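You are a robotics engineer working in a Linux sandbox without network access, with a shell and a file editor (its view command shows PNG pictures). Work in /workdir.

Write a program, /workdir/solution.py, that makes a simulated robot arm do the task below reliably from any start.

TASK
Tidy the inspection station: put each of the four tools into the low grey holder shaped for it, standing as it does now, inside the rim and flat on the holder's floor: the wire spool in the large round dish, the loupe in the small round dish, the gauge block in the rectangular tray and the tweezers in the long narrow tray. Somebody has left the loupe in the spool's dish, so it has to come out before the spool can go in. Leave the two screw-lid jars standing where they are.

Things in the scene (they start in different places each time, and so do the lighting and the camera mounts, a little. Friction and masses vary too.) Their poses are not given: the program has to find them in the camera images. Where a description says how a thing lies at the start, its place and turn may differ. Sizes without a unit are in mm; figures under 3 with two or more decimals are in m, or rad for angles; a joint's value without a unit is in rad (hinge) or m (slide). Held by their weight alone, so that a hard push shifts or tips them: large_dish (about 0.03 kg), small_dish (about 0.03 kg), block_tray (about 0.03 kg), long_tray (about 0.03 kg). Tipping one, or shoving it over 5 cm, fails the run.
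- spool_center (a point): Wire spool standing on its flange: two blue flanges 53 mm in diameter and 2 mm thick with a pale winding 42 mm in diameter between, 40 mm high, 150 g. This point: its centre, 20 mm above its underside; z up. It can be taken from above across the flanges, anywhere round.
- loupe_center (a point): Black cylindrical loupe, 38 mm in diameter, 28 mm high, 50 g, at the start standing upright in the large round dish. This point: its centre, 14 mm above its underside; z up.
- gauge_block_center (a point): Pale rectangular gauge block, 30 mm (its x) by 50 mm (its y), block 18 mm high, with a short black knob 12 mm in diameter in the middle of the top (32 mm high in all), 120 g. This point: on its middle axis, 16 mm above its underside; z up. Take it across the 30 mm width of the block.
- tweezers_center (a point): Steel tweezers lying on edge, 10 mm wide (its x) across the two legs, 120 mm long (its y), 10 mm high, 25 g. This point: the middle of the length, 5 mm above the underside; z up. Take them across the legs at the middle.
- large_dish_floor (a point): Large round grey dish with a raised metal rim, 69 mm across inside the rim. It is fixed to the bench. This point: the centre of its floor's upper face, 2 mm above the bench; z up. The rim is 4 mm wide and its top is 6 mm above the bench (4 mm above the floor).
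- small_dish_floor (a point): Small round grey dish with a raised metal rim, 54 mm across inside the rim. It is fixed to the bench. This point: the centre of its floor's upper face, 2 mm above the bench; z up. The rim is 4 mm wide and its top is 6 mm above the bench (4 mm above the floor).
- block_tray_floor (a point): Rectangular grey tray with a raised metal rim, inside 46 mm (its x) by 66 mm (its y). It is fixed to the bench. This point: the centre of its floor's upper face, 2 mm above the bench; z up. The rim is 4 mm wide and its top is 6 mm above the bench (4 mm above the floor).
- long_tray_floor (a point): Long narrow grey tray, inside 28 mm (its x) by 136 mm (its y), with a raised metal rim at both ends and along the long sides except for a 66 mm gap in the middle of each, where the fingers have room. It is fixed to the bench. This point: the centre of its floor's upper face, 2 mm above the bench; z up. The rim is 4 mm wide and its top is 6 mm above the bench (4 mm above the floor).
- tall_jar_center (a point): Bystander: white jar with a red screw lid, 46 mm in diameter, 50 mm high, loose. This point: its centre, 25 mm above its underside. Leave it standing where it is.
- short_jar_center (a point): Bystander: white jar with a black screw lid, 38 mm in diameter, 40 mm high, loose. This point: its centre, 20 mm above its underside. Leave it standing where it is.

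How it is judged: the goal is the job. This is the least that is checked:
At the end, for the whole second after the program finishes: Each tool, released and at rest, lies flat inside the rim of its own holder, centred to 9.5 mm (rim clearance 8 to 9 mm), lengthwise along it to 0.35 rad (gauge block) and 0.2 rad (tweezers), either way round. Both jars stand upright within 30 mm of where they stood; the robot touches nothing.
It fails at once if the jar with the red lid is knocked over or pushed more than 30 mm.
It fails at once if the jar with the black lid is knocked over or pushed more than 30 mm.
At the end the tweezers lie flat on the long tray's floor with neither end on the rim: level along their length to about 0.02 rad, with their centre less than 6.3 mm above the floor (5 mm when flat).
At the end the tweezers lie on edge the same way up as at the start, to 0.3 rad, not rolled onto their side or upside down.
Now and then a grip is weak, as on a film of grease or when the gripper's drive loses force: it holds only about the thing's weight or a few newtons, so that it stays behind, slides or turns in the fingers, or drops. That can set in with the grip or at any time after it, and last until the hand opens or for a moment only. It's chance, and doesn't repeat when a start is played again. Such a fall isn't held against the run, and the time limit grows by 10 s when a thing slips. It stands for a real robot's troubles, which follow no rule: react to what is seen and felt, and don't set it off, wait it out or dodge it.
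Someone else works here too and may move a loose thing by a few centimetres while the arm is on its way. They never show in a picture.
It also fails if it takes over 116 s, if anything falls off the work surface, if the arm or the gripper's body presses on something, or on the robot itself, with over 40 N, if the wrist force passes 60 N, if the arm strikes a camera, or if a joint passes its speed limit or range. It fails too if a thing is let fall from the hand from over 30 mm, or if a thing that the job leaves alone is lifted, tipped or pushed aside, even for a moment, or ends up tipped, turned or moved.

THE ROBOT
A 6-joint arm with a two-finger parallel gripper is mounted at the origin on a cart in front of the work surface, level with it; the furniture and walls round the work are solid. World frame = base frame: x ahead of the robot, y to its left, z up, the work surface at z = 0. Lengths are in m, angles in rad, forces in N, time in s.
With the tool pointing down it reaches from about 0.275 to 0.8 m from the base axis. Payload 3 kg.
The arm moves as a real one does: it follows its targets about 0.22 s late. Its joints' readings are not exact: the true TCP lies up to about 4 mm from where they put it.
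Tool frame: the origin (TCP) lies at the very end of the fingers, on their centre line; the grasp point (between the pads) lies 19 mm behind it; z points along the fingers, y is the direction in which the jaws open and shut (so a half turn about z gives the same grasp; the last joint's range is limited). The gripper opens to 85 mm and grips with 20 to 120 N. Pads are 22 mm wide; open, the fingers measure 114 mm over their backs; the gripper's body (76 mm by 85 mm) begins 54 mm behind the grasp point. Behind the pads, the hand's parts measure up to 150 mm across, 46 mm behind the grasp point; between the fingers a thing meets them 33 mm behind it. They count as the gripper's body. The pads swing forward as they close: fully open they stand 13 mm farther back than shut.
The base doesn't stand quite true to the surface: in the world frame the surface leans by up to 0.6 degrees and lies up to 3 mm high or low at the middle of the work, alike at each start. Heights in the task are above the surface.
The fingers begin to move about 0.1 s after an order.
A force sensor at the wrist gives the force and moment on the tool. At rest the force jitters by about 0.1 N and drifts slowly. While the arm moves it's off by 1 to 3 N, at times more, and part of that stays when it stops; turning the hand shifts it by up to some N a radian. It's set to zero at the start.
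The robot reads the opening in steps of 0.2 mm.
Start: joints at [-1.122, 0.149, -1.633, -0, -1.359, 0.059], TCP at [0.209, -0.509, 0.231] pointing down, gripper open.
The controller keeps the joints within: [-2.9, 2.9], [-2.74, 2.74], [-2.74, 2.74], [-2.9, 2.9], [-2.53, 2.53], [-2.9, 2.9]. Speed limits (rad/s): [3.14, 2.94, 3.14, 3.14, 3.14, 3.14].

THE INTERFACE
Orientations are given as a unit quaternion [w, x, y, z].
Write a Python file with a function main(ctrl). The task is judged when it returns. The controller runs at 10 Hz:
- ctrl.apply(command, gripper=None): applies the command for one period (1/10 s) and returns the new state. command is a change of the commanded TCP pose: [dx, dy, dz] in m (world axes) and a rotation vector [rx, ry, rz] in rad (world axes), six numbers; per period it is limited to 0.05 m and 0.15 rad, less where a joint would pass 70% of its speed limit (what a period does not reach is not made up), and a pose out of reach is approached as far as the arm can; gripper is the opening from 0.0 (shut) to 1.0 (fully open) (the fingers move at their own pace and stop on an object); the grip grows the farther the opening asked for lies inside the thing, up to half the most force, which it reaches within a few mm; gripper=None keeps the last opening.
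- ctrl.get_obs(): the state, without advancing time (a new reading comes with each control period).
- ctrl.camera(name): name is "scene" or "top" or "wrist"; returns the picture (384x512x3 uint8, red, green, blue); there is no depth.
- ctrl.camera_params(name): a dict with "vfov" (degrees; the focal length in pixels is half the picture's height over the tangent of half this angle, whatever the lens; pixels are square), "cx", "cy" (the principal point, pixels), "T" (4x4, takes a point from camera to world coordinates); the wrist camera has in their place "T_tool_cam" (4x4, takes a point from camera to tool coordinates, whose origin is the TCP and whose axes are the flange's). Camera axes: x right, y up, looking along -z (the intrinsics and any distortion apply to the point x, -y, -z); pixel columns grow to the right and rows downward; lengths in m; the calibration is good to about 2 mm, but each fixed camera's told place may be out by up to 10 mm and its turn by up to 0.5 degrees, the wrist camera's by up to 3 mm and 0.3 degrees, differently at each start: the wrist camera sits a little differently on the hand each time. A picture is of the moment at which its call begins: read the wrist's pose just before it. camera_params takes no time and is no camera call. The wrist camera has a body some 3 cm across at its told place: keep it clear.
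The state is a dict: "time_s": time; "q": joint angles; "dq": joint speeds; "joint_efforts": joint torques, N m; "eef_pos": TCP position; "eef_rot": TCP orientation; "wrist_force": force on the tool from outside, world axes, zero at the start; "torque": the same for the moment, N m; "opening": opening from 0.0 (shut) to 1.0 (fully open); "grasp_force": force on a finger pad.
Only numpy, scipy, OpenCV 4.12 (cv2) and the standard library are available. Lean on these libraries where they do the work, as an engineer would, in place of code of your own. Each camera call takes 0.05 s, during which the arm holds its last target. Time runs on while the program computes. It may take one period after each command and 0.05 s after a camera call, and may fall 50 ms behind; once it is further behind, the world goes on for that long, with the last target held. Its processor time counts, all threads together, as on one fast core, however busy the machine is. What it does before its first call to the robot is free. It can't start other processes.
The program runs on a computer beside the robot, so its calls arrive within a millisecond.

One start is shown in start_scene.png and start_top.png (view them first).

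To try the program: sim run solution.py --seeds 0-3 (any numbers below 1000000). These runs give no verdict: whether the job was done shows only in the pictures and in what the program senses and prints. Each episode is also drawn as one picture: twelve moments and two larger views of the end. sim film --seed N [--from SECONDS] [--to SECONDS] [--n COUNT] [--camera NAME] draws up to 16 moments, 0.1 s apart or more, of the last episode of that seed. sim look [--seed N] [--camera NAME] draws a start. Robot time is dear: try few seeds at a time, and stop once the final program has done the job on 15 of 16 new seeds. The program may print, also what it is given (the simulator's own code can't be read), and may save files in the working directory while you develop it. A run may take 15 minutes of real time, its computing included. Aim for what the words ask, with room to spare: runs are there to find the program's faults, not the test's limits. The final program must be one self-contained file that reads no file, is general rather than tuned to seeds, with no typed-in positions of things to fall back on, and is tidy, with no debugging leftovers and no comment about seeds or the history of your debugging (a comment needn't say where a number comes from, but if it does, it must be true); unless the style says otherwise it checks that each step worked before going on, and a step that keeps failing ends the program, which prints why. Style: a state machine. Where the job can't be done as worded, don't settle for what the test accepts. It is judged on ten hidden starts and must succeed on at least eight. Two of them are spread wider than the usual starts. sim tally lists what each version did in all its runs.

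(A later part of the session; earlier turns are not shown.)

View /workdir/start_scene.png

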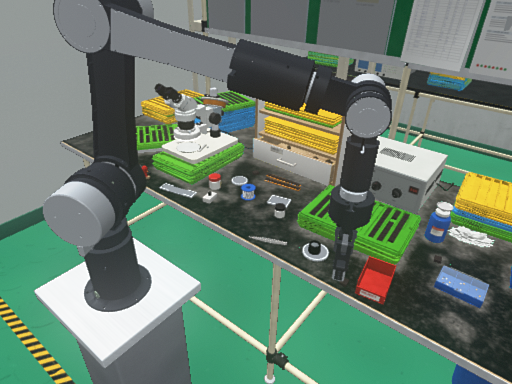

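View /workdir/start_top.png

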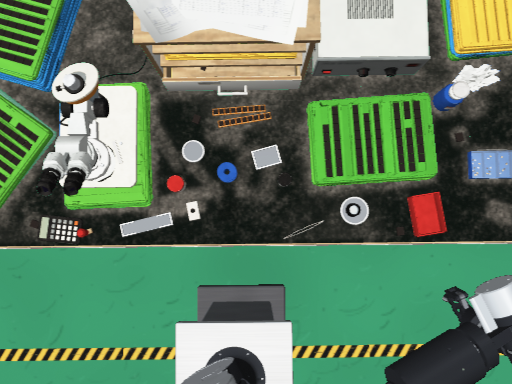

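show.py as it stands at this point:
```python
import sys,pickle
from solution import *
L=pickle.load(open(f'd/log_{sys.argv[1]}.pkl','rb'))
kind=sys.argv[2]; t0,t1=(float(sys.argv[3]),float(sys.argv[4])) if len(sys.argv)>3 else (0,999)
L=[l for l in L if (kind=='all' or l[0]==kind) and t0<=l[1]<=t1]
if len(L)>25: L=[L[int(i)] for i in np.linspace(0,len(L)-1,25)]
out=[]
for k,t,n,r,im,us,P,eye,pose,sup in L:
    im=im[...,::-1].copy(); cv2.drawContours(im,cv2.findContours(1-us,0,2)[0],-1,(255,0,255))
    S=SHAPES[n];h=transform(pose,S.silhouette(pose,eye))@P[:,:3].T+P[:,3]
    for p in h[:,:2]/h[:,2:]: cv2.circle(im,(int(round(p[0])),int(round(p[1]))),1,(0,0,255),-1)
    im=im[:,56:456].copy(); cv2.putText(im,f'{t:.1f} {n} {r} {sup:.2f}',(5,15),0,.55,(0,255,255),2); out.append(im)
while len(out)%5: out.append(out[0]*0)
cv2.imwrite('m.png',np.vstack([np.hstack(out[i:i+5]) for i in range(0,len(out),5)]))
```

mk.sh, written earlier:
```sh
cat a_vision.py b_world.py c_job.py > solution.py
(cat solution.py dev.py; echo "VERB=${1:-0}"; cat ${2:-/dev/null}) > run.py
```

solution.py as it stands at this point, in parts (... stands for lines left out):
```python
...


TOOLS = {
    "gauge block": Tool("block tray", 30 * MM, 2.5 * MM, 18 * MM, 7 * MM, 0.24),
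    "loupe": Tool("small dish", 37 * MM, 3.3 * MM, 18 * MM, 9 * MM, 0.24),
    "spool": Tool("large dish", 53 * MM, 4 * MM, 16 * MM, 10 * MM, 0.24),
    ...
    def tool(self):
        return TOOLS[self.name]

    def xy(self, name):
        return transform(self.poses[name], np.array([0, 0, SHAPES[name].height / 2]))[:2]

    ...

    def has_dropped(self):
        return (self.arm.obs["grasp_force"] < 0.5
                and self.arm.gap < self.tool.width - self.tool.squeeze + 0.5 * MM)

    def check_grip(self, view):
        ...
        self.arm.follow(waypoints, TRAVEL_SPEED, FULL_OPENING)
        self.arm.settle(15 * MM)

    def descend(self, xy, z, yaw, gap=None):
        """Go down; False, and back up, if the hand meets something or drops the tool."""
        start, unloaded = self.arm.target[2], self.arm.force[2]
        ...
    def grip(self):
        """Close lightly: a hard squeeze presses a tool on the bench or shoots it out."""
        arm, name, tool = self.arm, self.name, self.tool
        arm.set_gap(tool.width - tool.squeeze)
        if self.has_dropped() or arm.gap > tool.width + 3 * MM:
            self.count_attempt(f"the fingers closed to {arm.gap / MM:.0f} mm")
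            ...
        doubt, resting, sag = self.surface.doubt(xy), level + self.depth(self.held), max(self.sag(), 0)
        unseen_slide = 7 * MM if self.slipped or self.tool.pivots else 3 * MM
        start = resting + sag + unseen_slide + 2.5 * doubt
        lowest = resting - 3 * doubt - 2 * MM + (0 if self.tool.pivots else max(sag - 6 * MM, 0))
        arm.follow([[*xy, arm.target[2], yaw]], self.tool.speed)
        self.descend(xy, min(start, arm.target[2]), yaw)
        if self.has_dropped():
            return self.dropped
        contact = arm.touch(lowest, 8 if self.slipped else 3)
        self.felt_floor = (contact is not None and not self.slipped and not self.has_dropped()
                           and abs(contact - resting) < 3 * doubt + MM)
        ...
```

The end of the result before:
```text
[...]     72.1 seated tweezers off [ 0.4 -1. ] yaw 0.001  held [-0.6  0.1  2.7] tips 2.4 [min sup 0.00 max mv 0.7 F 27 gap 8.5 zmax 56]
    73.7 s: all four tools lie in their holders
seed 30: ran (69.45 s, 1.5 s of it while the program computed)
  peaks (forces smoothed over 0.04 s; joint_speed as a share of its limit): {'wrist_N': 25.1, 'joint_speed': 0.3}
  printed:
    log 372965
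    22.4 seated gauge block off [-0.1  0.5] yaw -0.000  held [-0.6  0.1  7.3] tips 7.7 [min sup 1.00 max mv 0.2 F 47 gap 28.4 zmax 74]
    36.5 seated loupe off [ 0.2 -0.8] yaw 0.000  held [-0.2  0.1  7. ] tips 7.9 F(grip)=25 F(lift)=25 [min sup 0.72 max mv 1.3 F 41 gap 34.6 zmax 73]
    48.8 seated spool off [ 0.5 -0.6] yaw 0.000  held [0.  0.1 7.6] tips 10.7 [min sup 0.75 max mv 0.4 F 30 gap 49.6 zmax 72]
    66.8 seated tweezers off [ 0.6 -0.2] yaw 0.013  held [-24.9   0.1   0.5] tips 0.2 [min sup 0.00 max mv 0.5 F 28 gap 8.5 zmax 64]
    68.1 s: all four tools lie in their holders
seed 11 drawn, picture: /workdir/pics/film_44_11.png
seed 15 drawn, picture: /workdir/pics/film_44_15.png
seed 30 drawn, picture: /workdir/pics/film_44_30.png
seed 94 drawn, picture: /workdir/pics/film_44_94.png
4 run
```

```bash
cd /workdir; python3 show.py 391518 all 49 90; sim film --seed 15 --from 52 --to 84 --n 16 --camera wrist
```

View /workdir/m.png

View /workdir/pics/film_44_15.png

```text
picture: /workdir/pics/part_2_15.png
```

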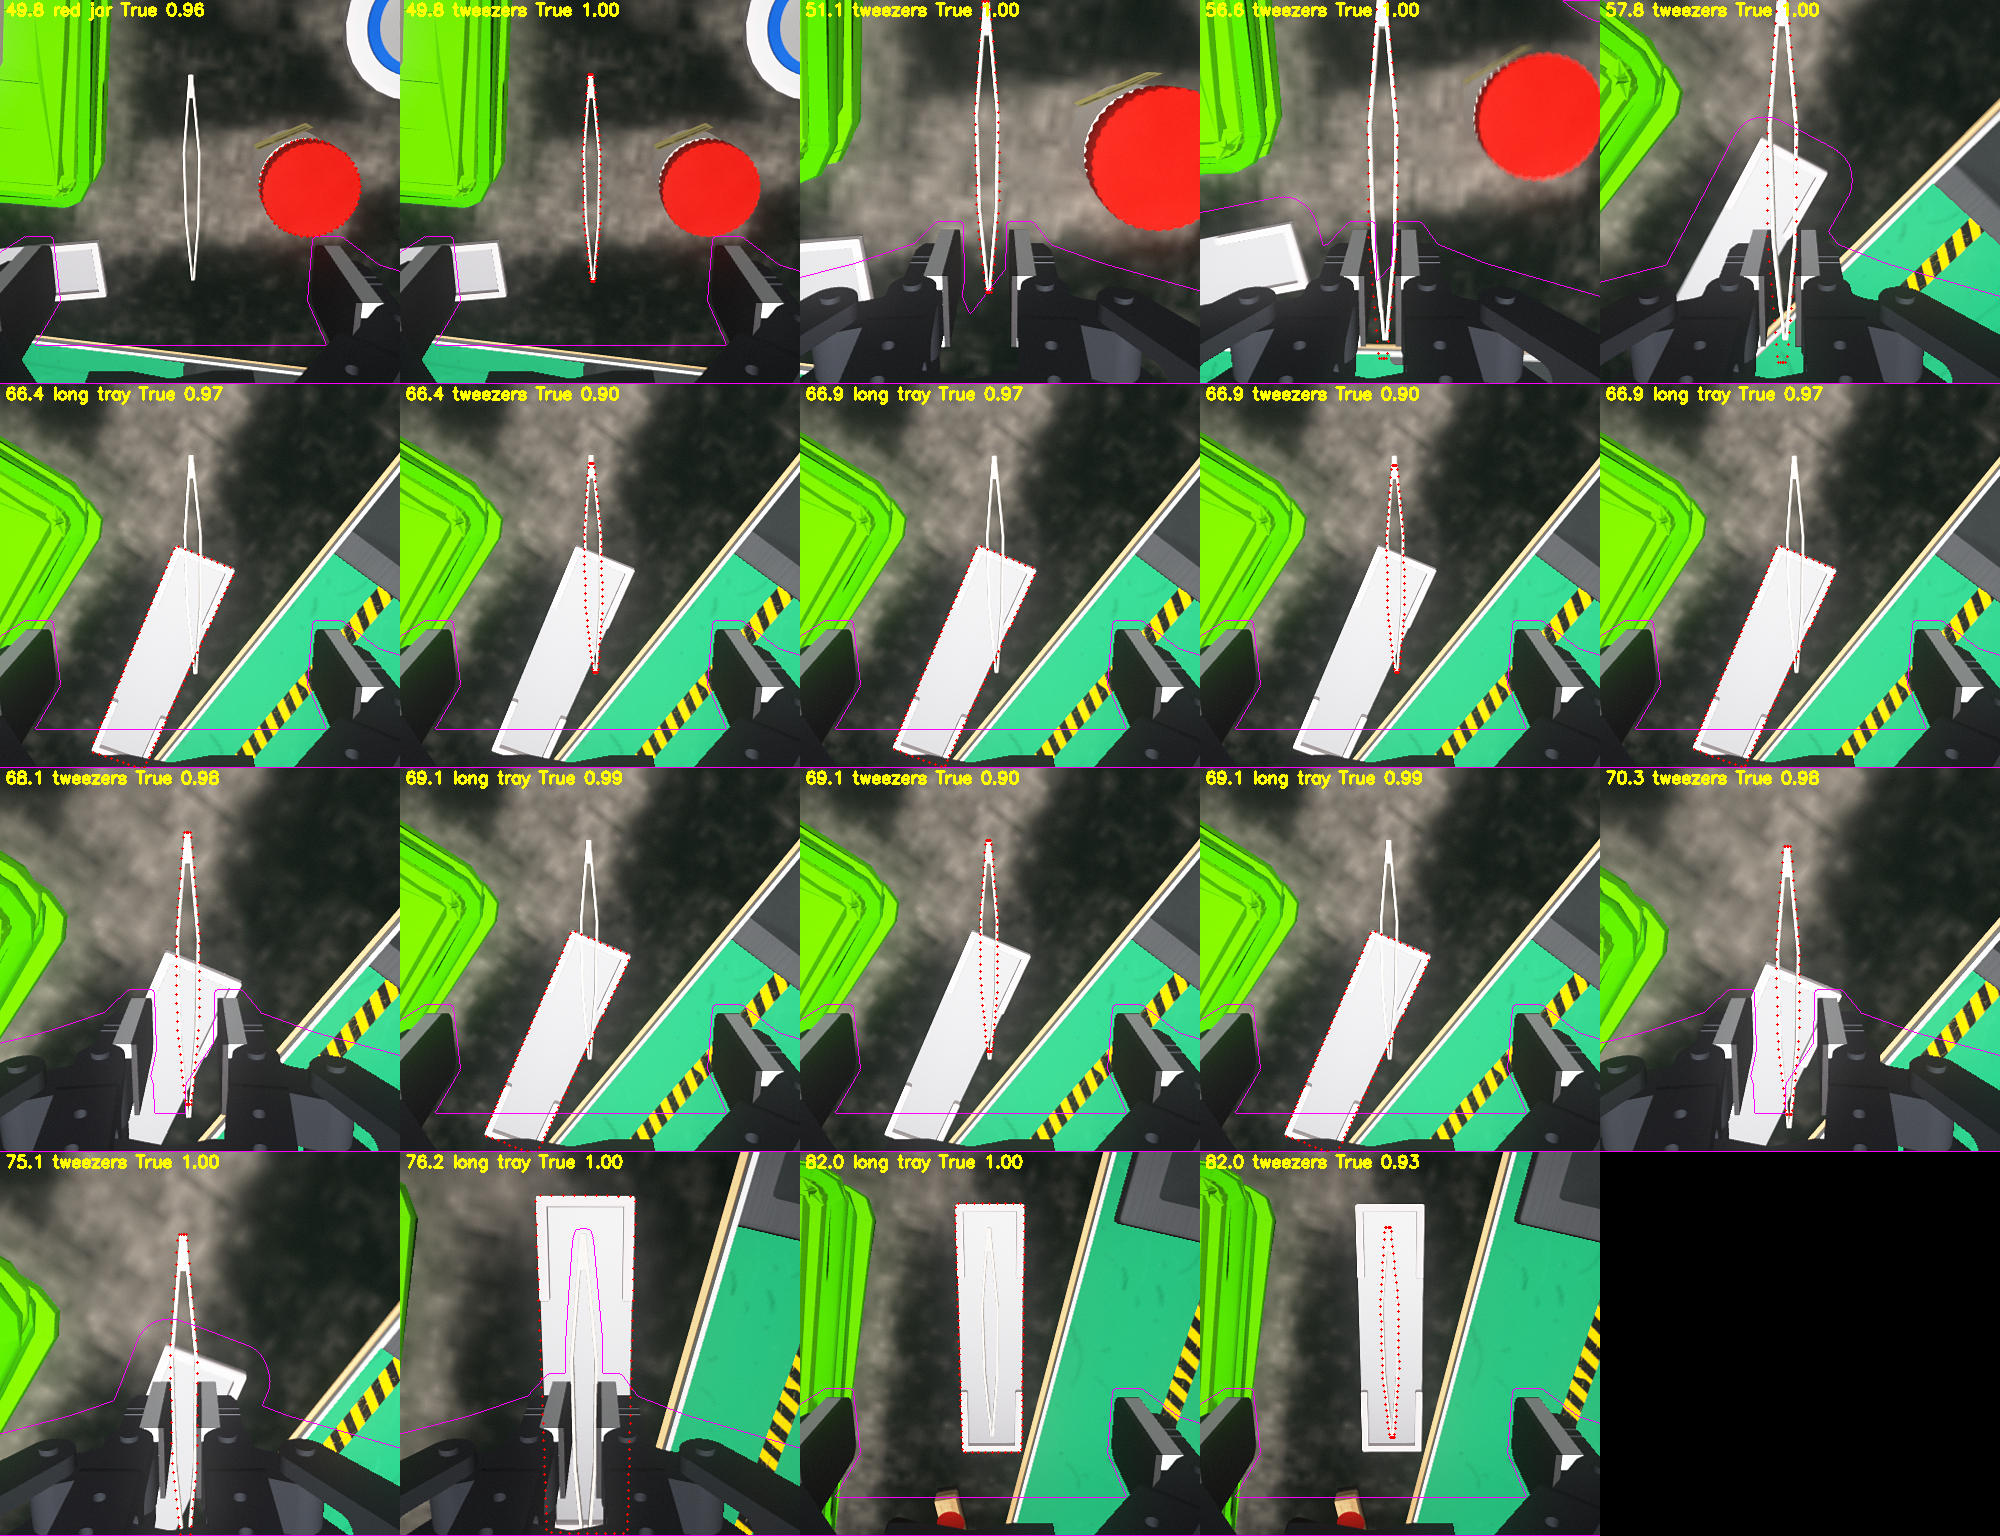

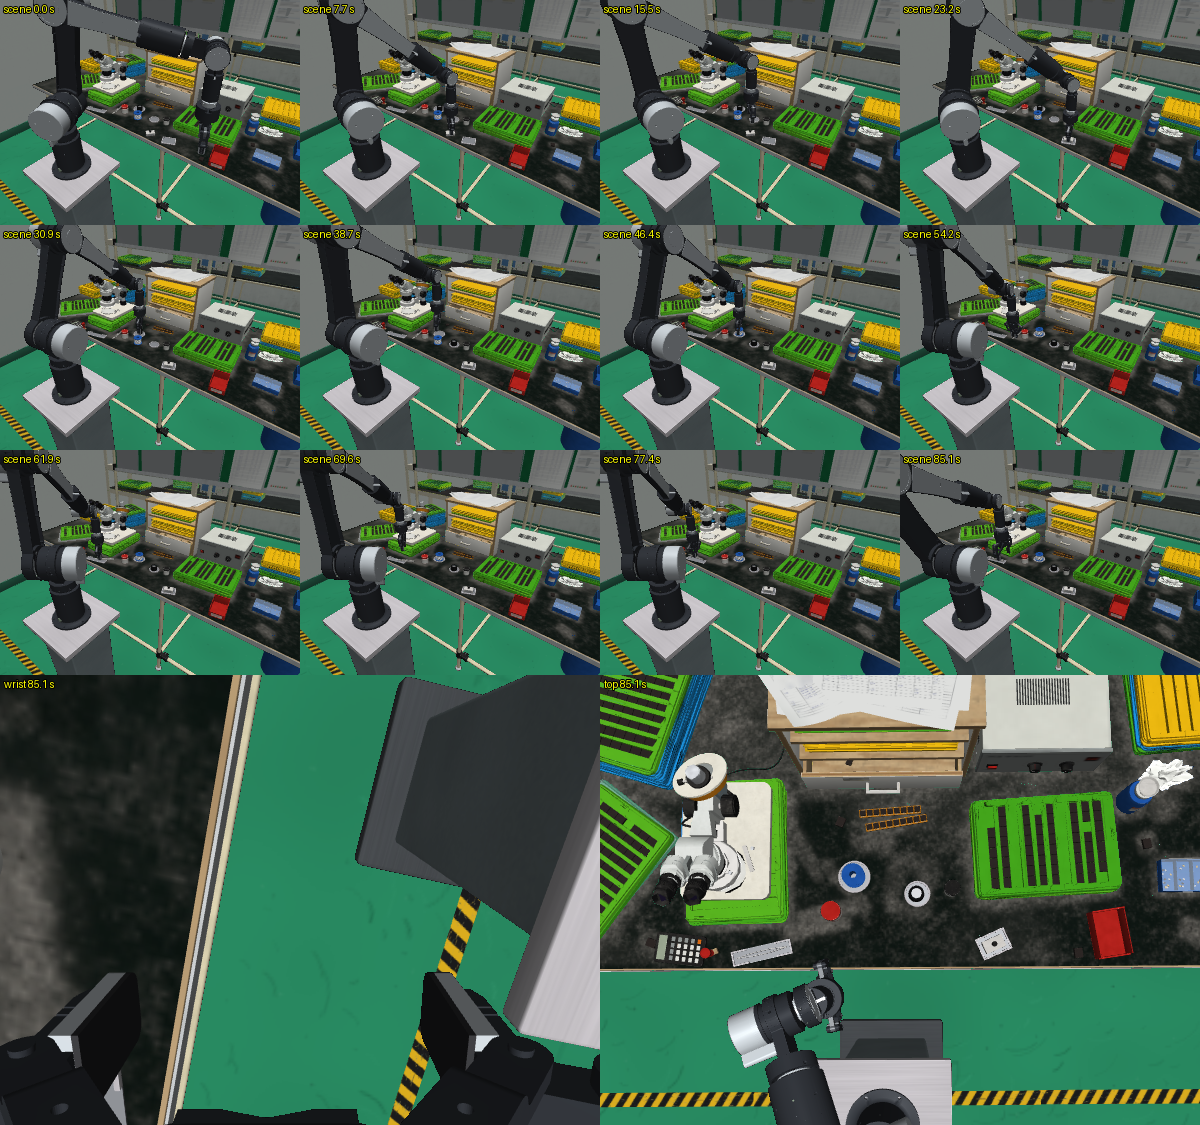

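```bash
cd /workdir; python3 - <<'E'
def sub(s,a,b):
    assert a in s, a
    return s.replace(a,b)
s=open('c_job.py').read()
s=sub(s,"30 * MM, 2.5 * MM","30 * MM, 2.1 * MM")
s=sub(s,"self.tool.width - self.tool.squeeze","self.closed_gap")
s=sub(s,"tool.width - tool.squeeze)","self.closed_gap)")
s=sub(s,'''    def xy(self''','''    @property
    def closed_gap(self):
        """What the fingers are sent to; the tweezers are narrower towards their ends."""
        return self.tool.width - self.tool.squeeze - 0.03 * abs(self.shift)

    def xy(self''')
a=s.index("    def descend("); b=s.index("    def rise(")
s=s[:a]+'''    def descend(self, xy, z, yaw, gap=None, stop=lambda: False):
        """Go down; False, and back up a little, if the hand meets something or `stop()` says so."""
        unloaded = self.arm.force[2]

        def blocked():
            return self.arm.force[2] - unloaded > 6

        if self.arm.follow([[*xy, z, yaw]], VERTICAL_SPEED, gap, lambda: blocked() or stop()):
            self.arm.settle()
            if not blocked():
                return True
        self.arm.halt(rise=8 * MM * blocked())
        return False

'''+s[b:]
s=sub(s,'''        arm.follow([[*xy, arm.target[2], yaw]], self.tool.speed)
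        self.descend(xy, min(start, arm.target[2]), yaw)
        if self.has_dropped():
            return self.dropped
''','''
        def sliding():
            self.check_grip(arm.wrist_view())
            return self.has_dropped() or self.sag() > sag + 4 * MM

        arm.follow([[*xy, arm.target[2], yaw]], self.tool.speed)
        self.descend(xy, min(start, arm.target[2]), yaw, stop=sliding)
        if self.has_dropped():
            return self.dropped
        if self.sag() > sag + 4 * MM:
            return self.set_down
''')
s=sub(s,"lowest = resting - 3 * doubt - 2 * MM + (0 if self.tool.pivots else max(sag - 6 * MM, 0))","lowest = resting - 3 * doubt - 5 * MM + (0 if self.tool.pivots else max(sag - 3 * MM, 0))")
open('c_job.py','w').write(s)
E
sh mk.sh 0; awk 'length>100{print FILENAME": "FNR}' solution.py; python3 -m pyflakes solution.py; cat c_job.py
```

```text
solution.py: 117
solution.py: 352
solution.py: 813
solution.py: 1169
solution.py: 1218
solution.py: 1234


# ---------------------------------------------------------------- the job

@dataclass(frozen=True)
class Tool:
    holder: str
    width: float        # across the grip
    squeeze: float      # how far inside that the fingers are sent
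    spare: float        # extra opening of the fingers on the way down
    tip_height: float   # fingertips above the underside
    speed: float        # when carried
    pivots: bool = False    # long: a weak grip shows as a tilt rather than as a slide


TOOLS = {
    "gauge block": Tool("block tray", 30 * MM, 2.1 * MM, 18 * MM, 7 * MM, 0.24),
    "loupe": Tool("small dish", 37 * MM, 3.3 * MM, 18 * MM, 9 * MM, 0.24),
    "spool": Tool("large dish", 53 * MM, 4 * MM, 16 * MM, 10 * MM, 0.24),
    "tweezers": Tool("long tray", 10 * MM, 2 * MM, 13 * MM, 1.0 * MM, 0.16, pivots=True),
}
HOLDERS = [tool.holder for tool in TOOLS.values()]
LOOK_HEIGHT = 0.095
CARRY_HEIGHTS = np.array([13, 18, 38, 42, 51, 62, 68]) * MM     # of the tool's underside
TRAVEL_SPEED, VERTICAL_SPEED = 0.33, 0.13
WRIST_RANGE = 2.6               # the last joint, with a margin
MAX_ATTEMPTS = 6


class Failure(Exception):
    pass


def outside_by(name, pose, points):
    """How far points lie outside a thing's outline, negative inside."""
    shape, local = SHAPES[name], in_frame(points, pose[:2, 3], yaw_of(pose))
    if shape.round:
        return np.linalg.norm(local, axis=1) - shape.radius
    return box_distance(local, shape.length / 2, shape.width / 2)


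def all_yaws(shape):
    return [0.0] if shape.round else np.arange(0, np.pi, 0.09)


class Job:
    """Each state is a method that returns the next state, or None when all is done."""

    def __init__(self, ctrl):
        self.arm = Arm(ctrl)
        self.surface = Surface()
        self.bench = None
        self.poses = {}             # last known pose of every thing
        self.seated = set()         # tools seen lying in their holders
        self.reviewed = set()       # and checked once more at the end
        self.attempts = dict.fromkeys(TOOLS, 0)
        self.name = None            # the tool being dealt with
        self.grasp_yaw = self.release_yaw = None
        self.shift = 0.0            # of the grip from its middle, along the hand's x
        self.open_gap = None        # of the fingers round it
        self.held = None            # its pose in the hand's frame as gripped ...
        self.held_now = None        # ... and as last seen
        self.doubts = 0             # pictures in a row in which it seemed to have moved
        self.slipped = False
        self.felt_floor = False     # it was set down at the height expected
        self.place = None           # pose in which it is to be set down

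    def run(self):
        state = self.survey
        while state:
            state = state()

    # ---- what is known

    @property
    def tool(self):
        return TOOLS[self.name]

    @property
    def closed_gap(self):
        """What the fingers are sent to; the tweezers are narrower towards their ends."""
        return self.tool.width - self.tool.squeeze - 0.03 * abs(self.shift)

    def xy(self, name):
        return transform(self.poses[name], np.array([0, 0, SHAPES[name].height / 2]))[:2]

    def outline(self, name, pose=None, margin=0.0):
        """A thing's outline on the bench, with its height."""
        shape = SHAPES[name]
        points = transform(self.poses[name] if pose is None else pose,
                           at_height(shape.grown(margin), 0))
        return at_height(points[:, :2], shape.height)

    def obstacles(self, wary=False):
        """Everything but the present tool; if `wary`, with room for loose tools to be moved."""
        loose = set(TOOLS) - self.seated
        return np.vstack([self.outline(name, margin=18 * MM * (wary and name in loose))
                          for name in self.poses if name != self.name])

    def overlaps(self, name, other):
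        return outside_by(other, self.poses[other], self.outline(name)).min() < 0

    def lies_in(self, name, holder, spare=0.0):
        return outside_by(holder, self.poses[holder], self.outline(name)).max() < -RIM_WIDTH - spare

    def is_seated(self, name):
        holder = TOOLS[name].holder
        return (self.lies_in(name, holder, 1.5 * MM)
                and np.linalg.norm(self.xy(name) - self.xy(holder)) < 6.5 * MM)

    def base_height(self, name):
        on_holder = name in TOOLS and any(self.overlaps(name, holder) for holder in HOLDERS)
        return self.surface.z(self.xy(name)) + FLOOR * on_holder

    # ---- seeing

    def on_a_rim(self, name, pose):
        outside = [outside_by(holder, self.poses[holder], self.outline(name, pose))
                   for holder in HOLDERS]
        return any(d.min() < 3 * MM and d.max() > -RIM_WIDTH for d in outside)

    def for_tweezers(self, view):
        """The view without the other thin bright lines: the rims and the bench's edge."""
        rims = [transform(self.poses[holder], at_height(SHAPES[holder].grown(-RIM_WIDTH / 2), z))
                for holder in HOLDERS for z in (FLOOR, RIM)]
        return view.restricted(self.bench.to_edge > 8 * MM, self.bench.grid, rims, RIM_WIDTH)

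    def find(self, view, name, reach, turn=0.3, enough=0.7):
        """Measure a thing near its last known pose; True, and the pose kept, if it is seen."""
        shape, xy, yaw = SHAPES[name], self.xy(name), yaw_of(self.poses[name])
        z = self.base_height(name)
        if name == "tweezers":
            view = self.for_tweezers(view)
        yaws = [yaw] if shape.round else yaw + np.arange(-turn, turn + 0.01, 0.06)
        best, spin = None, 0 if shape.round else 0.1
        for pose in [upright(xy, z, yaw),
                     *view.search(shape, xy - reach, xy + reach, z, yaws, self.bench.is_free)]:
            match = view.fit(shape, pose, [5 * MM, 5 * MM, 0, 0, 0, spin])
            if name in TOOLS and match.support < 0.85 and self.on_a_rim(name, match.pose):
                roll = 0 if name == "tweezers" else 0.1
                leaning = view.fit(shape, match.pose, [5 * MM, 5 * MM, 2 * MM, roll, 0.1, spin],
                                   (12, 8, 4, 3))
                if leaning.score > match.score + 0.1 and leaning.pose[2, 2] > 0.93:
                    match = leaning
            if (match.visible > 0.2 and match.support > enough
                    and (best is None or match.score > best.score + 0.04)):
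                best = match
        if best:
            self.poses[name] = best.pose
        return best is not None

    def find_anywhere(self, top, name):
        shape = SHAPES[name]
        if name == "tweezers":
            top = self.for_tweezers(top)
        pose = top.search(shape, *WORK_AREA, 0, all_yaws(shape), self.bench.is_free, count=1)[0]
        match = top.fit(shape, pose, [5 * MM, 5 * MM, 0, 0, 0, 0 if shape.round else 0.1], (2, 2))
        if match.support < (0.75 if name == "tweezers" else 0.55):
            raise Failure(f"the top camera does not see the {name} standing on the bench")
        self.poses[name] = match.pose

    def find_black_jar(self, scene):
        """Its lid hides it from above; from the side its body is the one pale thing left over."""
        spool, xy = SHAPES["spool"], self.xy("spool")
        seen = scene.fit(spool, scene.search(spool, xy - 0.05, xy + 0.05, 0, [0])[0],
                         [0.01, 0.01, 0, 0, 0, 0], (2, 2)).pose
        shift = np.diff(scene.project(np.array([self.poses["spool"][:3, 3], seen[:3, 3]])), axis=0)
        scene.P[:2] += shift.T * scene.P[2]
        for name, pose in self.poses.items():
            scene.hide(transform(pose, SHAPES[name].hull), margin=0)
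        pale = scene.channel("pale")
        pale = cv2.GaussianBlur(np.where(scene.usable, pale, np.float32(50)), (0, 0), 1.2)
        places = Grid(*WORK_AREA, 3 * MM).positions().reshape(-1, 2)
        places = places[self.bench.is_free(places, 18 * MM)]
        ahead = scene.eye[:2] - places
        ahead *= MM / np.linalg.norm(ahead, axis=1, keepdims=True)

        def at(forward, sideways, up):
            xy = places + forward * ahead + sideways * ahead[:, ::-1] * [1, -1]
            return scene.sample(pale, at_height(xy, up * MM))

        body = np.mean([at(16, side, up) for side in (-9, 9) for up in (8, 20)], axis=0)
        around = np.mean([at(0, -29, 14), at(0, 29, 14), at(36, 0, 0), at(0, 0, 40), at(0, 0, 40)],
                         axis=0)
        self.poses["black jar"] = upright(places[np.argmax(body - around)], 0, 0)

    def align_top_camera(self):
        """Shift the top camera's map to agree with one high picture from the wrist."""
        middle = np.mean([self.xy(name) for name in self.poses], axis=0)
        self.arm.follow([[middle[0], min(middle[1], 0.0), 0.28, 0]], TRAVEL_SPEED)
        self.arm.settle(20 * MM)
        view, from_top, shifts = self.arm.wrist_view(), dict(self.poses), []
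        for name in [*HOLDERS, "spool", "gauge block", "red jar"]:
            if view.shows(transform(from_top[name], SHAPES[name].hull)):
                if self.find(view, name, 30 * MM, turn=0.06, enough=0.8):
                    shifts.append(self.xy(name) - from_top[name][:2, 3])
        shift = np.clip(np.median(shifts, axis=0), -25 * MM, 25 * MM) if shifts else np.zeros(2)
        correction = upright(shift, 0, 0)
        for name, pose in from_top.items():
            if self.poses[name] is pose:
                self.poses[name] = correction @ pose
        self.arm.params["top"]["T"] = correction @ self.arm.params["top"]["T"]
        return correction

    def find_holder(self):
        """Measure the holder past the tool in the hand."""
        view, holder = self.arm.wrist_view(), self.tool.holder
        view.hide(transform(self.arm.pose @ self.held_now, SHAPES[self.name].hull), margin=4)
        return (self.find(view, holder, 15 * MM, 0.12, enough=0.8)
                or self.find(view, holder, 60 * MM, 0.6, enough=0.55))

    def check_not_rolled(self, view):
        """Tweezers that have had a mishap may lie on their side, where they look like a bar."""
        if self.name != "tweezers" or not self.attempts[self.name]:
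            return
        pose, view = self.poses[self.name], self.for_tweezers(view)
        freedom = [5 * MM, 2 * MM, 0, 0, 0, 0.03]
        on_side = max(view.fit(ROLLED_TWEEZERS, pose @ upright((0, 0), 0, turn), freedom).support
                      for turn in (0, np.pi))
        if on_side > view.fit(SHAPES[self.name], pose, freedom).support + 0.08:
            raise Failure("the tweezers have rolled onto their side and cannot be stood up")

    def held_pose(self, slip):
        """The tool in the hand's frame after a slip: a tilt (rad) if it pivots, else a slide (m)."""
        if self.tool.pivots:
            return self.held @ frame([0, 0, 0], Rotation.from_rotvec([0, slip, 0]))
        return self.held @ upright((0, 0), -slip, 0)

    def track_held(self, view):
        """Fit the tool in the hand, trying slips of all sizes if it is not as last seen."""
        shape, pivots = SHAPES[self.name], self.tool.pivots
        freedom = [0, 0.5 * MM, 0, 0, 0.05, 0] if pivots else [0, 0.5 * MM, 4 * MM, 0, 0, 0]
        best = view.fit(shape, self.arm.pose @ self.held_now, freedom, (6, 3))
        if best.visible > 0.15 and best.support < 0.45:
            slips = np.arange(-0.6, 0.7, 0.3) if pivots else np.arange(0, shape.height, 5 * MM)
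            best = max((view.fit(shape, self.arm.pose @ self.held_pose(slip), freedom, (6, 3))
                        for slip in slips), key=lambda match: match.score)
        if best.visible > 0.15 and best.support >= 0.45:
            self.held_now = np.linalg.inv(self.arm.pose) @ best.pose
        return best

    def depth(self, held):
        """How far the tool reaches below the TCP."""
        return transform(held, SHAPES[self.name].hull)[:, 2].max()

    def sag(self):
        return self.depth(self.held_now) - self.depth(self.held)

    def has_dropped(self):
        return (self.arm.obs["grasp_force"] < 0.5
                and self.arm.gap < self.closed_gap + 0.5 * MM)

    def check_grip(self, view):
        if SHAPES[self.name].colour == "shiny":     # thin steel hardly shows against a holder
            for holder in HOLDERS:
                view.hide(transform(self.poses[holder], SHAPES[holder].hull), margin=25)
        match = self.track_held(view)
        unseen = match.visible > 0.15 and match.support < 0.3
        weak = self.arm.obs["grasp_force"] < 8
        moved = self.sag() / (15 * MM if self.tool.pivots else 3.5 * MM)
        self.doubts = self.doubts + 1 if unseen or weak or moved > 1 else 0
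        self.slipped |= self.doubts >= 2 or moved > 2

    # ---- planning

    def yaw_options(self, name):
        """Hand yaws that suit a thing and keep the last joint within its range."""
        xy = self.xy(name)
        bearing = np.arctan2(xy[1], xy[0])
        if SHAPES[name].round:
            return bearing + np.arange(-2.1, 2.11, 0.15)
        turns = wrap(yaw_of(self.poses[name]) - bearing + np.array([0, np.pi]))
        return bearing + turns[np.abs(turns) < WRIST_RANGE]

    def yaw_cost(self, xy, yaw, obstacles):
        """Low where the fingers have room and the camera is not over the clutter."""
        tool = self.tool
        room = hand_clearance(obstacles, xy, yaw, tool.width + tool.spare, tool.tip_height)
        camera_room = self.bench.grid.sample(self.bench.to_clutter,
                                             xy + CAMERA_OFFSET * heading(yaw))[0]
        return 300 * max(0, 25 * MM - room) + 60 * max(0, 30 * MM - camera_room)

    def plan_yaws(self):
        obstacles = np.vstack([self.obstacles(), self.bench.clutter])
        grasps, releases = self.yaw_options(self.name), self.yaw_options(self.tool.holder)
        at_grasp = [self.yaw_cost(self.xy(self.name), yaw, obstacles) for yaw in grasps]
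        at_release = [self.yaw_cost(self.xy(self.tool.holder), yaw, obstacles) for yaw in releases]
        cost = (np.add.outer(at_grasp + 0.7 * np.abs(grasps - self.arm.target[3]), at_release)
                + np.abs(np.subtract.outer(grasps, releases)))
        i, j = np.unravel_index(np.argmin(cost), cost.shape)
        self.grasp_yaw, self.release_yaw = grasps[i], releases[j]

    def room_to_grip(self, xy, yaw):
        """Sideways room for the hand closed on the tool; rims are dealt with by feel."""
        obstacles = np.vstack([self.obstacles(), self.bench.clutter])
        return hand_clearance(obstacles[obstacles[:, 2] > RIM], xy, yaw, self.tool.width,
                              self.tool.tip_height)

    def gap_at(self, xy, yaw, least_spare):
        room = self.room_to_grip(xy, yaw)
        return self.tool.width + np.clip(2 * (room - 3 * MM), least_spare, self.tool.spare)

    def plan_shift(self, yaw):
        """How far from its middle to take a long tool so as to keep clear of its neighbours."""
< truncated lines 311-344 >
...HEIGHTS[-1]) for xy, yaw in zip(path, yaws)])
        apart = np.maximum(np.abs(s - s[:, None]) - 20 * MM, 0)
        heights = np.max(needed - 0.5 * apart, axis=1)
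        return np.column_stack([path, heights + [self.hand_level(xy) for xy in path], yaws])

    def can_put_down(self):
        """Whether there is nothing but the bench or an empty holder under the hand."""
        xy, yaw = self.arm.position[:2], yaw_of(self.arm.pose)
        obstacles = self.obstacles()
        footprint = self.outline(self.name, self.tool_under(xy, yaw))[:, :2]
        return (self.bench.is_free(footprint, 12 * MM).all()
                and self.room_to_carry(obstacles[obstacles[:, 2] > RIM], xy, yaw, 0) > 15 * MM)

    # ---- moving

    def travel(self, xy, yaw, height=LOOK_HEIGHT):
        """Take the empty hand above a place, passing over everything low."""
        here = self.arm.target
        path = self.bench.route(here[:2], xy, np.empty((0, 3)))
        z = self.surface.z(xy) + height
        start = max(here[2], self.surface.z(here[:2]) + LOOK_HEIGHT)
        waypoints = np.column_stack([path, np.linspace([start, here[3]], [z, yaw], len(path))])
        self.arm.follow(waypoints, TRAVEL_SPEED, FULL_OPENING)
        self.arm.settle(15 * MM)

    def descend(self, xy, z, yaw, gap=None, stop=lambda: False):
        """Go down; False, and back up a little, if the hand meets something or `stop()` says so."""
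        unloaded = self.arm.force[2]

        def blocked():
            return self.arm.force[2] - unloaded > 6

        if self.arm.follow([[*xy, z, yaw]], VERTICAL_SPEED, gap, lambda: blocked() or stop()):
            self.arm.settle()
            if not blocked():
                return True
        self.arm.halt(rise=8 * MM * blocked())
        return False

    def rise(self):
        self.arm.move_z(self.surface.z(self.arm.target[:2]) + 0.06, VERTICAL_SPEED)

    def park(self):
        """Out of the top camera's way, between the cart and the bench."""
        xy = np.array([0.31, np.clip(self.arm.target[1], -0.3, 0.1)])
        self.travel(xy, np.clip(self.arm.target[3], -1.6, 1.6), 0.12)

    def put_down_here(self, level):
        self.place = self.tool_under(self.arm.target[:2], self.arm.target[3])
        self.place[2, 3] = level
        return self.set_down

    def count_attempt(self, why):
        self.attempts[self.name] += 1
        print(f"{self.arm.obs['time_s']:.1f} s: {self.name}: {why}")
        if self.attempts[self.name] >= MAX_ATTEMPTS:
            raise Failure(f"the {self.name} went wrong {MAX_ATTEMPTS} times, lastly: {why}")

    # ---- states

    def survey(self):
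        top, scene = self.arm.fixed_view("top"), self.arm.fixed_view("scene")
        self.arm.calibrate_wrist_camera()
        self.bench = Bench(top)
        for name in [*HOLDERS, "spool", "red jar", "gauge block", "loupe"]:
            self.find_anywhere(top, name)
        for name, pose in self.poses.items():
            top.hide(transform(pose, SHAPES[name].hull), margin=1)
        self.find_anywhere(top, "tweezers")
        self.find_black_jar(scene)
        correction = self.align_top_camera()
        self.bench.shift(correction[:2, 3])
        return self.choose

    def choose(self):
        """Take the next tool whose holder is free."""
        for name, tool in TOOLS.items():
            if name not in self.seated and not any(self.overlaps(other, tool.holder)
                                                   for other in TOOLS if other != name):
                self.name = name
                return self.locate
        if len(self.seated) < len(TOOLS):
            raise Failure("the remaining tools block one another's holders")
        return self.review

    def locate(self):
        """Measure the tool from above, at the yaw at which it will be taken."""
        name, holder = self.name, self.tool.holder
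        self.plan_yaws()
        self.travel(self.xy(name), self.grasp_yaw)
        view = self.arm.wrist_view()
        for other in [*HOLDERS, "red jar", *TOOLS]:
            if other != name and view.shows(transform(self.poses[other], SHAPES[other].hull)):
                self.find(view, other, 40 * MM, turn=0.12, enough=0.85)
        if not (self.find(view, name, 20 * MM, enough=0.85)
                or self.find(view, name, 100 * MM, turn=np.pi / 2, enough=0.6)):
            self.count_attempt("not where it was last seen")
            return self.search
        if (np.linalg.norm(self.xy(name) - self.arm.target[:2]) > 20 * MM
                or abs(self.aligned(name, self.grasp_yaw) - self.grasp_yaw) > 0.3):
            self.count_attempt("has moved")
            return self.locate
        self.check_not_rolled(view)
        if (self.overlaps(name, holder) and self.find(view, holder, 20 * MM, enough=0.6)
                and self.is_seated(name)):
            self.seated.add(name)
            return self.choose
        return self.approach

    def search(self):
        self.park()
        top = self.arm.fixed_view("top")
        for name, pose in self.poses.items():
            if name != self.name and (name not in HOLDERS or self.name == "tweezers"):
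                top.hide(transform(pose, SHAPES[name].hull), margin=1)
        self.find_anywhere(top, self.name)
        return self.locate

    def approach(self):
        """Stop just above the tool and make sure that it is still there."""
        name = self.name
        self.felt_floor = False
        above = self.base_height(name) + max(SHAPES[name].height + 14 * MM, 35 * MM)
        xy, yaw = self.xy(name), self.aligned(name, self.grasp_yaw)
        self.shift = self.plan_shift(yaw)
        hand = xy + self.shift * heading(yaw)
        self.open_gap = self.gap_at(hand, yaw, 7 * MM)
        if (self.descend(hand, above, yaw, self.open_gap)
                and self.find(self.arm.wrist_view(), name, 8 * MM, 0.06, enough=0.55)
                and np.linalg.norm(self.xy(name) - xy) < 5 * MM):
            return self.reach
        self.count_attempt("not under the hand")
        return self.locate

    def reach(self):
        """Lower the fingers round the tool, by feel where the bench or a rim may be near."""
        arm, name, tool = self.arm, self.name, self.tool
        yaw = self.aligned(name, self.grasp_yaw)
        xy = self.xy(name) + self.shift * heading(yaw)
        bench, doubt = self.surface.z(xy), self.surface.doubt(xy)
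        setback = tip_setback(self.open_gap)
        swing = setback - tip_setback(tool.width - 2 * MM)      # of the fingertips as they close
        holders = np.vstack([self.outline(holder) for holder in HOLDERS])
        near_rim = hand_clearance(holders, xy, yaw, self.open_gap, 0) < 4 * MM
        on_bench = not (near_rim or self.base_height(name) > bench)
        gripping = self.base_height(name) + tool.tip_height + swing - setback
        safe = bench + RIM * (not on_bench) + 2 * MM + 2.5 * doubt - setback
        if not self.descend(xy, max(gripping, safe + swing), yaw):
            self.count_attempt("the fingers met something")
            return self.locate
        if gripping >= safe + swing:
            return self.grip
        contact = arm.touch(bench - 4 * doubt - 2 * MM - setback if on_bench else gripping)
        if on_bench and contact is None:
            self.count_attempt("the fingers did not find the bench")
            return self.let_go
        if on_bench:
            self.surface.add(xy, contact + setback, 0.4 * MM)
        if contact is not None:
            arm.ease_up(contact + swing + (tool.tip_height if on_bench else 1.5 * MM))
        return self.grip

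    def grip(self):
        """Close lightly: a hard squeeze presses a tool on the bench or shoots it out."""
        arm, name, tool = self.arm, self.name, self.tool
        arm.set_gap(self.closed_gap)
        if self.has_dropped() or arm.gap > tool.width + 3 * MM:
            self.count_attempt(f"the fingers closed to {arm.gap / MM:.0f} mm")
            return self.let_go
        view = arm.wrist_view()
        yaw = yaw_of(arm.pose)
        along = (self.xy(name) - arm.position[:2]) @ heading(yaw)
        pose = upright(arm.position[:2] + along * heading(yaw), self.base_height(name), yaw)
        end_in_view = along < 12 * MM
        freedom = [3 * MM * end_in_view, 2 * MM, 0, 0, 0, 0]
        if self.poses[name][2, 2] < 0.999 and not tool.pivots:      # it leans on a rim
            pose, freedom = self.poses[name], [4 * MM, 4 * MM, 2 * MM, 0.1, 0.1, 0]
        match = view.fit(SHAPES[name], pose, freedom, (12, 6, 3))
        self.held = np.linalg.inv(arm.pose) @ (match.pose if match.support > 0.5 else pose)
        self.held_now, self.doubts, self.slipped = self.held, 0, False
        return self.lift

    def lift(self):
        """Raise the tool clear of the rims and see that it came along."""
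        arm, xy = self.arm, self.arm.target[:2]
        arm.move_z(self.hand_level(xy) + CARRY_HEIGHTS[0], VERTICAL_SPEED)
        arm.settle(30 * MM)
        for _ in range(2):
            self.check_grip(arm.wrist_view())
        if self.has_dropped():
            return self.dropped
        if self.slipped:
            return self.put_down_here(self.base_height(self.name))
        return self.carry

    def carry(self):
        """Watch the tool on the way; if it slips, put it down as soon as there is room."""
        arm = self.arm

        def trouble():
            if not self.has_dropped():
                self.check_grip(arm.wrist_view())
            return self.has_dropped() or self.slipped and self.can_put_down()

        path = self.carry_path()
        climb = np.r_[arm.target[:2], path[0, 2], arm.target[3]]
        if arm.follow([climb, *path], self.tool.speed, stop=trouble):
            return self.aim
        arm.halt()
        if self.has_dropped():
            return self.dropped
        return self.put_down_here(self.surface.z(arm.target[:2]))

    def aim(self):
        """Check the grip once more and fix the place in the holder."""
        arm, holder = self.arm, self.tool.holder
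        arm.settle(15 * MM)
        self.check_grip(arm.wrist_view())
        if self.has_dropped():
            return self.dropped
        if not self.find_holder():      # it may be hidden under the hand: look from farther back
            back = arm.target[:2] - 35 * MM * heading(arm.target[3])
            z = self.hand_level(back) + CARRY_HEIGHTS[-1]
            arm.move_z(z, VERTICAL_SPEED)
            if self.bench.is_free(back, 20 * MM).all():
                arm.follow([[*back, z, arm.target[3]]], self.tool.speed)
            arm.settle()
            if not self.find_holder():
                raise Failure(f"the {holder} is not where it was")
        if np.linalg.norm(self.xy(holder) - arm.target[:2]) > 15 * MM:
            self.count_attempt(f"the {holder} has moved")
            self.release_yaw = self.aligned(holder, self.release_yaw)
            return self.carry
        xy = self.xy(holder)
        self.place = upright(xy, self.surface.z(xy) + FLOOR, self.aligned(holder, self.release_yaw))
        return self.set_down

    def set_down(self):
        """Lower the tool onto its place, the last millimetres by feel."""
        arm = self.arm
        yaw, level = yaw_of(self.place), self.place[2, 3]
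        xy = self.place[:2, 3] - self.tool_under((0, 0), yaw)[:2, 3]
        doubt, resting, sag = self.surface.doubt(xy), level + self.depth(self.held), max(self.sag(), 0)
        unseen_slide = 7 * MM if self.slipped or self.tool.pivots else 3 * MM
        start = resting + sag + unseen_slide + 2.5 * doubt
        lowest = resting - 3 * doubt - 5 * MM + (0 if self.tool.pivots else max(sag - 3 * MM, 0))

        def sliding():
            self.check_grip(arm.wrist_view())
            return self.has_dropped() or self.sag() > sag + 4 * MM

        arm.follow([[*xy, arm.target[2], yaw]], self.tool.speed)
        self.descend(xy, min(start, arm.target[2]), yaw, stop=sliding)
        if self.has_dropped():
            return self.dropped
        if self.sag() > sag + 4 * MM:
            return self.set_down
        contact = arm.touch(lowest, 8 if self.slipped else 3)
        self.felt_floor = (contact is not None and not self.slipped and not self.has_dropped()
                           and abs(contact - resting) < 3 * doubt + MM)
        if self.felt_floor:
            self.surface.add(xy, self.surface.z(xy) + contact - resting, 1.0 * MM)
        if self.slipped:
            self.count_attempt("slipped in the fingers")
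        self.poses[self.name] = self.place
        return self.let_go

    def dropped(self):
        self.poses[self.name] = self.tool_under(self.arm.position[:2], yaw_of(self.arm.pose))
        self.count_attempt("fell from the fingers")
        return self.let_go

    def let_go(self):
        arm = self.arm
        between_rims = abs(self.shift) > 22 * MM    # beyond the gap in the long tray's rim
        arm.set_gap(self.tool.width + 3 * MM if between_rims
                    else self.gap_at(arm.target[:2], arm.target[3], 5 * MM))
        self.rise()
        return self.verify

    def verify(self):
        """Look at the tool just let go."""
        name, holder = self.name, self.tool.holder
        self.travel(self.xy(name), self.arm.target[3])
        view = self.arm.wrist_view()
        if not (self.overlaps(name, holder) and self.find(view, holder, 12 * MM, 0.12, enough=0.6)):
            return self.locate
        if not self.find(view, name, 12 * MM, 0.12, enough=0.6):
            floor = transform(self.poses[holder], at_height(SHAPES[holder].grown(-7 * MM), FLOOR))
            if not (self.felt_floor and np.median(view.sample(view.channel("pale"), floor)) > 243):
                return self.locate
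            print(f"The {holder} glares too much to see the {name}; it was felt to land flat in it.")
        else:
            self.check_not_rolled(view)
        if not self.is_seated(name):
            self.count_attempt("does not lie well in its holder")
            return self.locate
        self.seated.add(name)
        return self.choose

    def review(self):
        """Step back and make sure that the tools placed earlier are still in their holders."""
        self.park()
        top = self.arm.fixed_view("top")
        for name in TOOLS:
            if name != self.name and name not in self.reviewed and name != "tweezers":
                self.reviewed.add(name)
                match = top.fit(SHAPES[name], self.poses[name], [5 * MM, 5 * MM, 0, 0, 0, 0], (3, 2))
                if match.support < 0.6:
                    self.seated.discard(name)
        if len(self.seated) < len(TOOLS):
            return self.choose
        print(f"{self.arm.obs['time_s']:.1f} s: all four tools lie in their holders")
        return None


def main(ctrl):
    try:
        Job(ctrl).run()
    except Failure as failure:
        print(f"Stopped: {failure}.")
```

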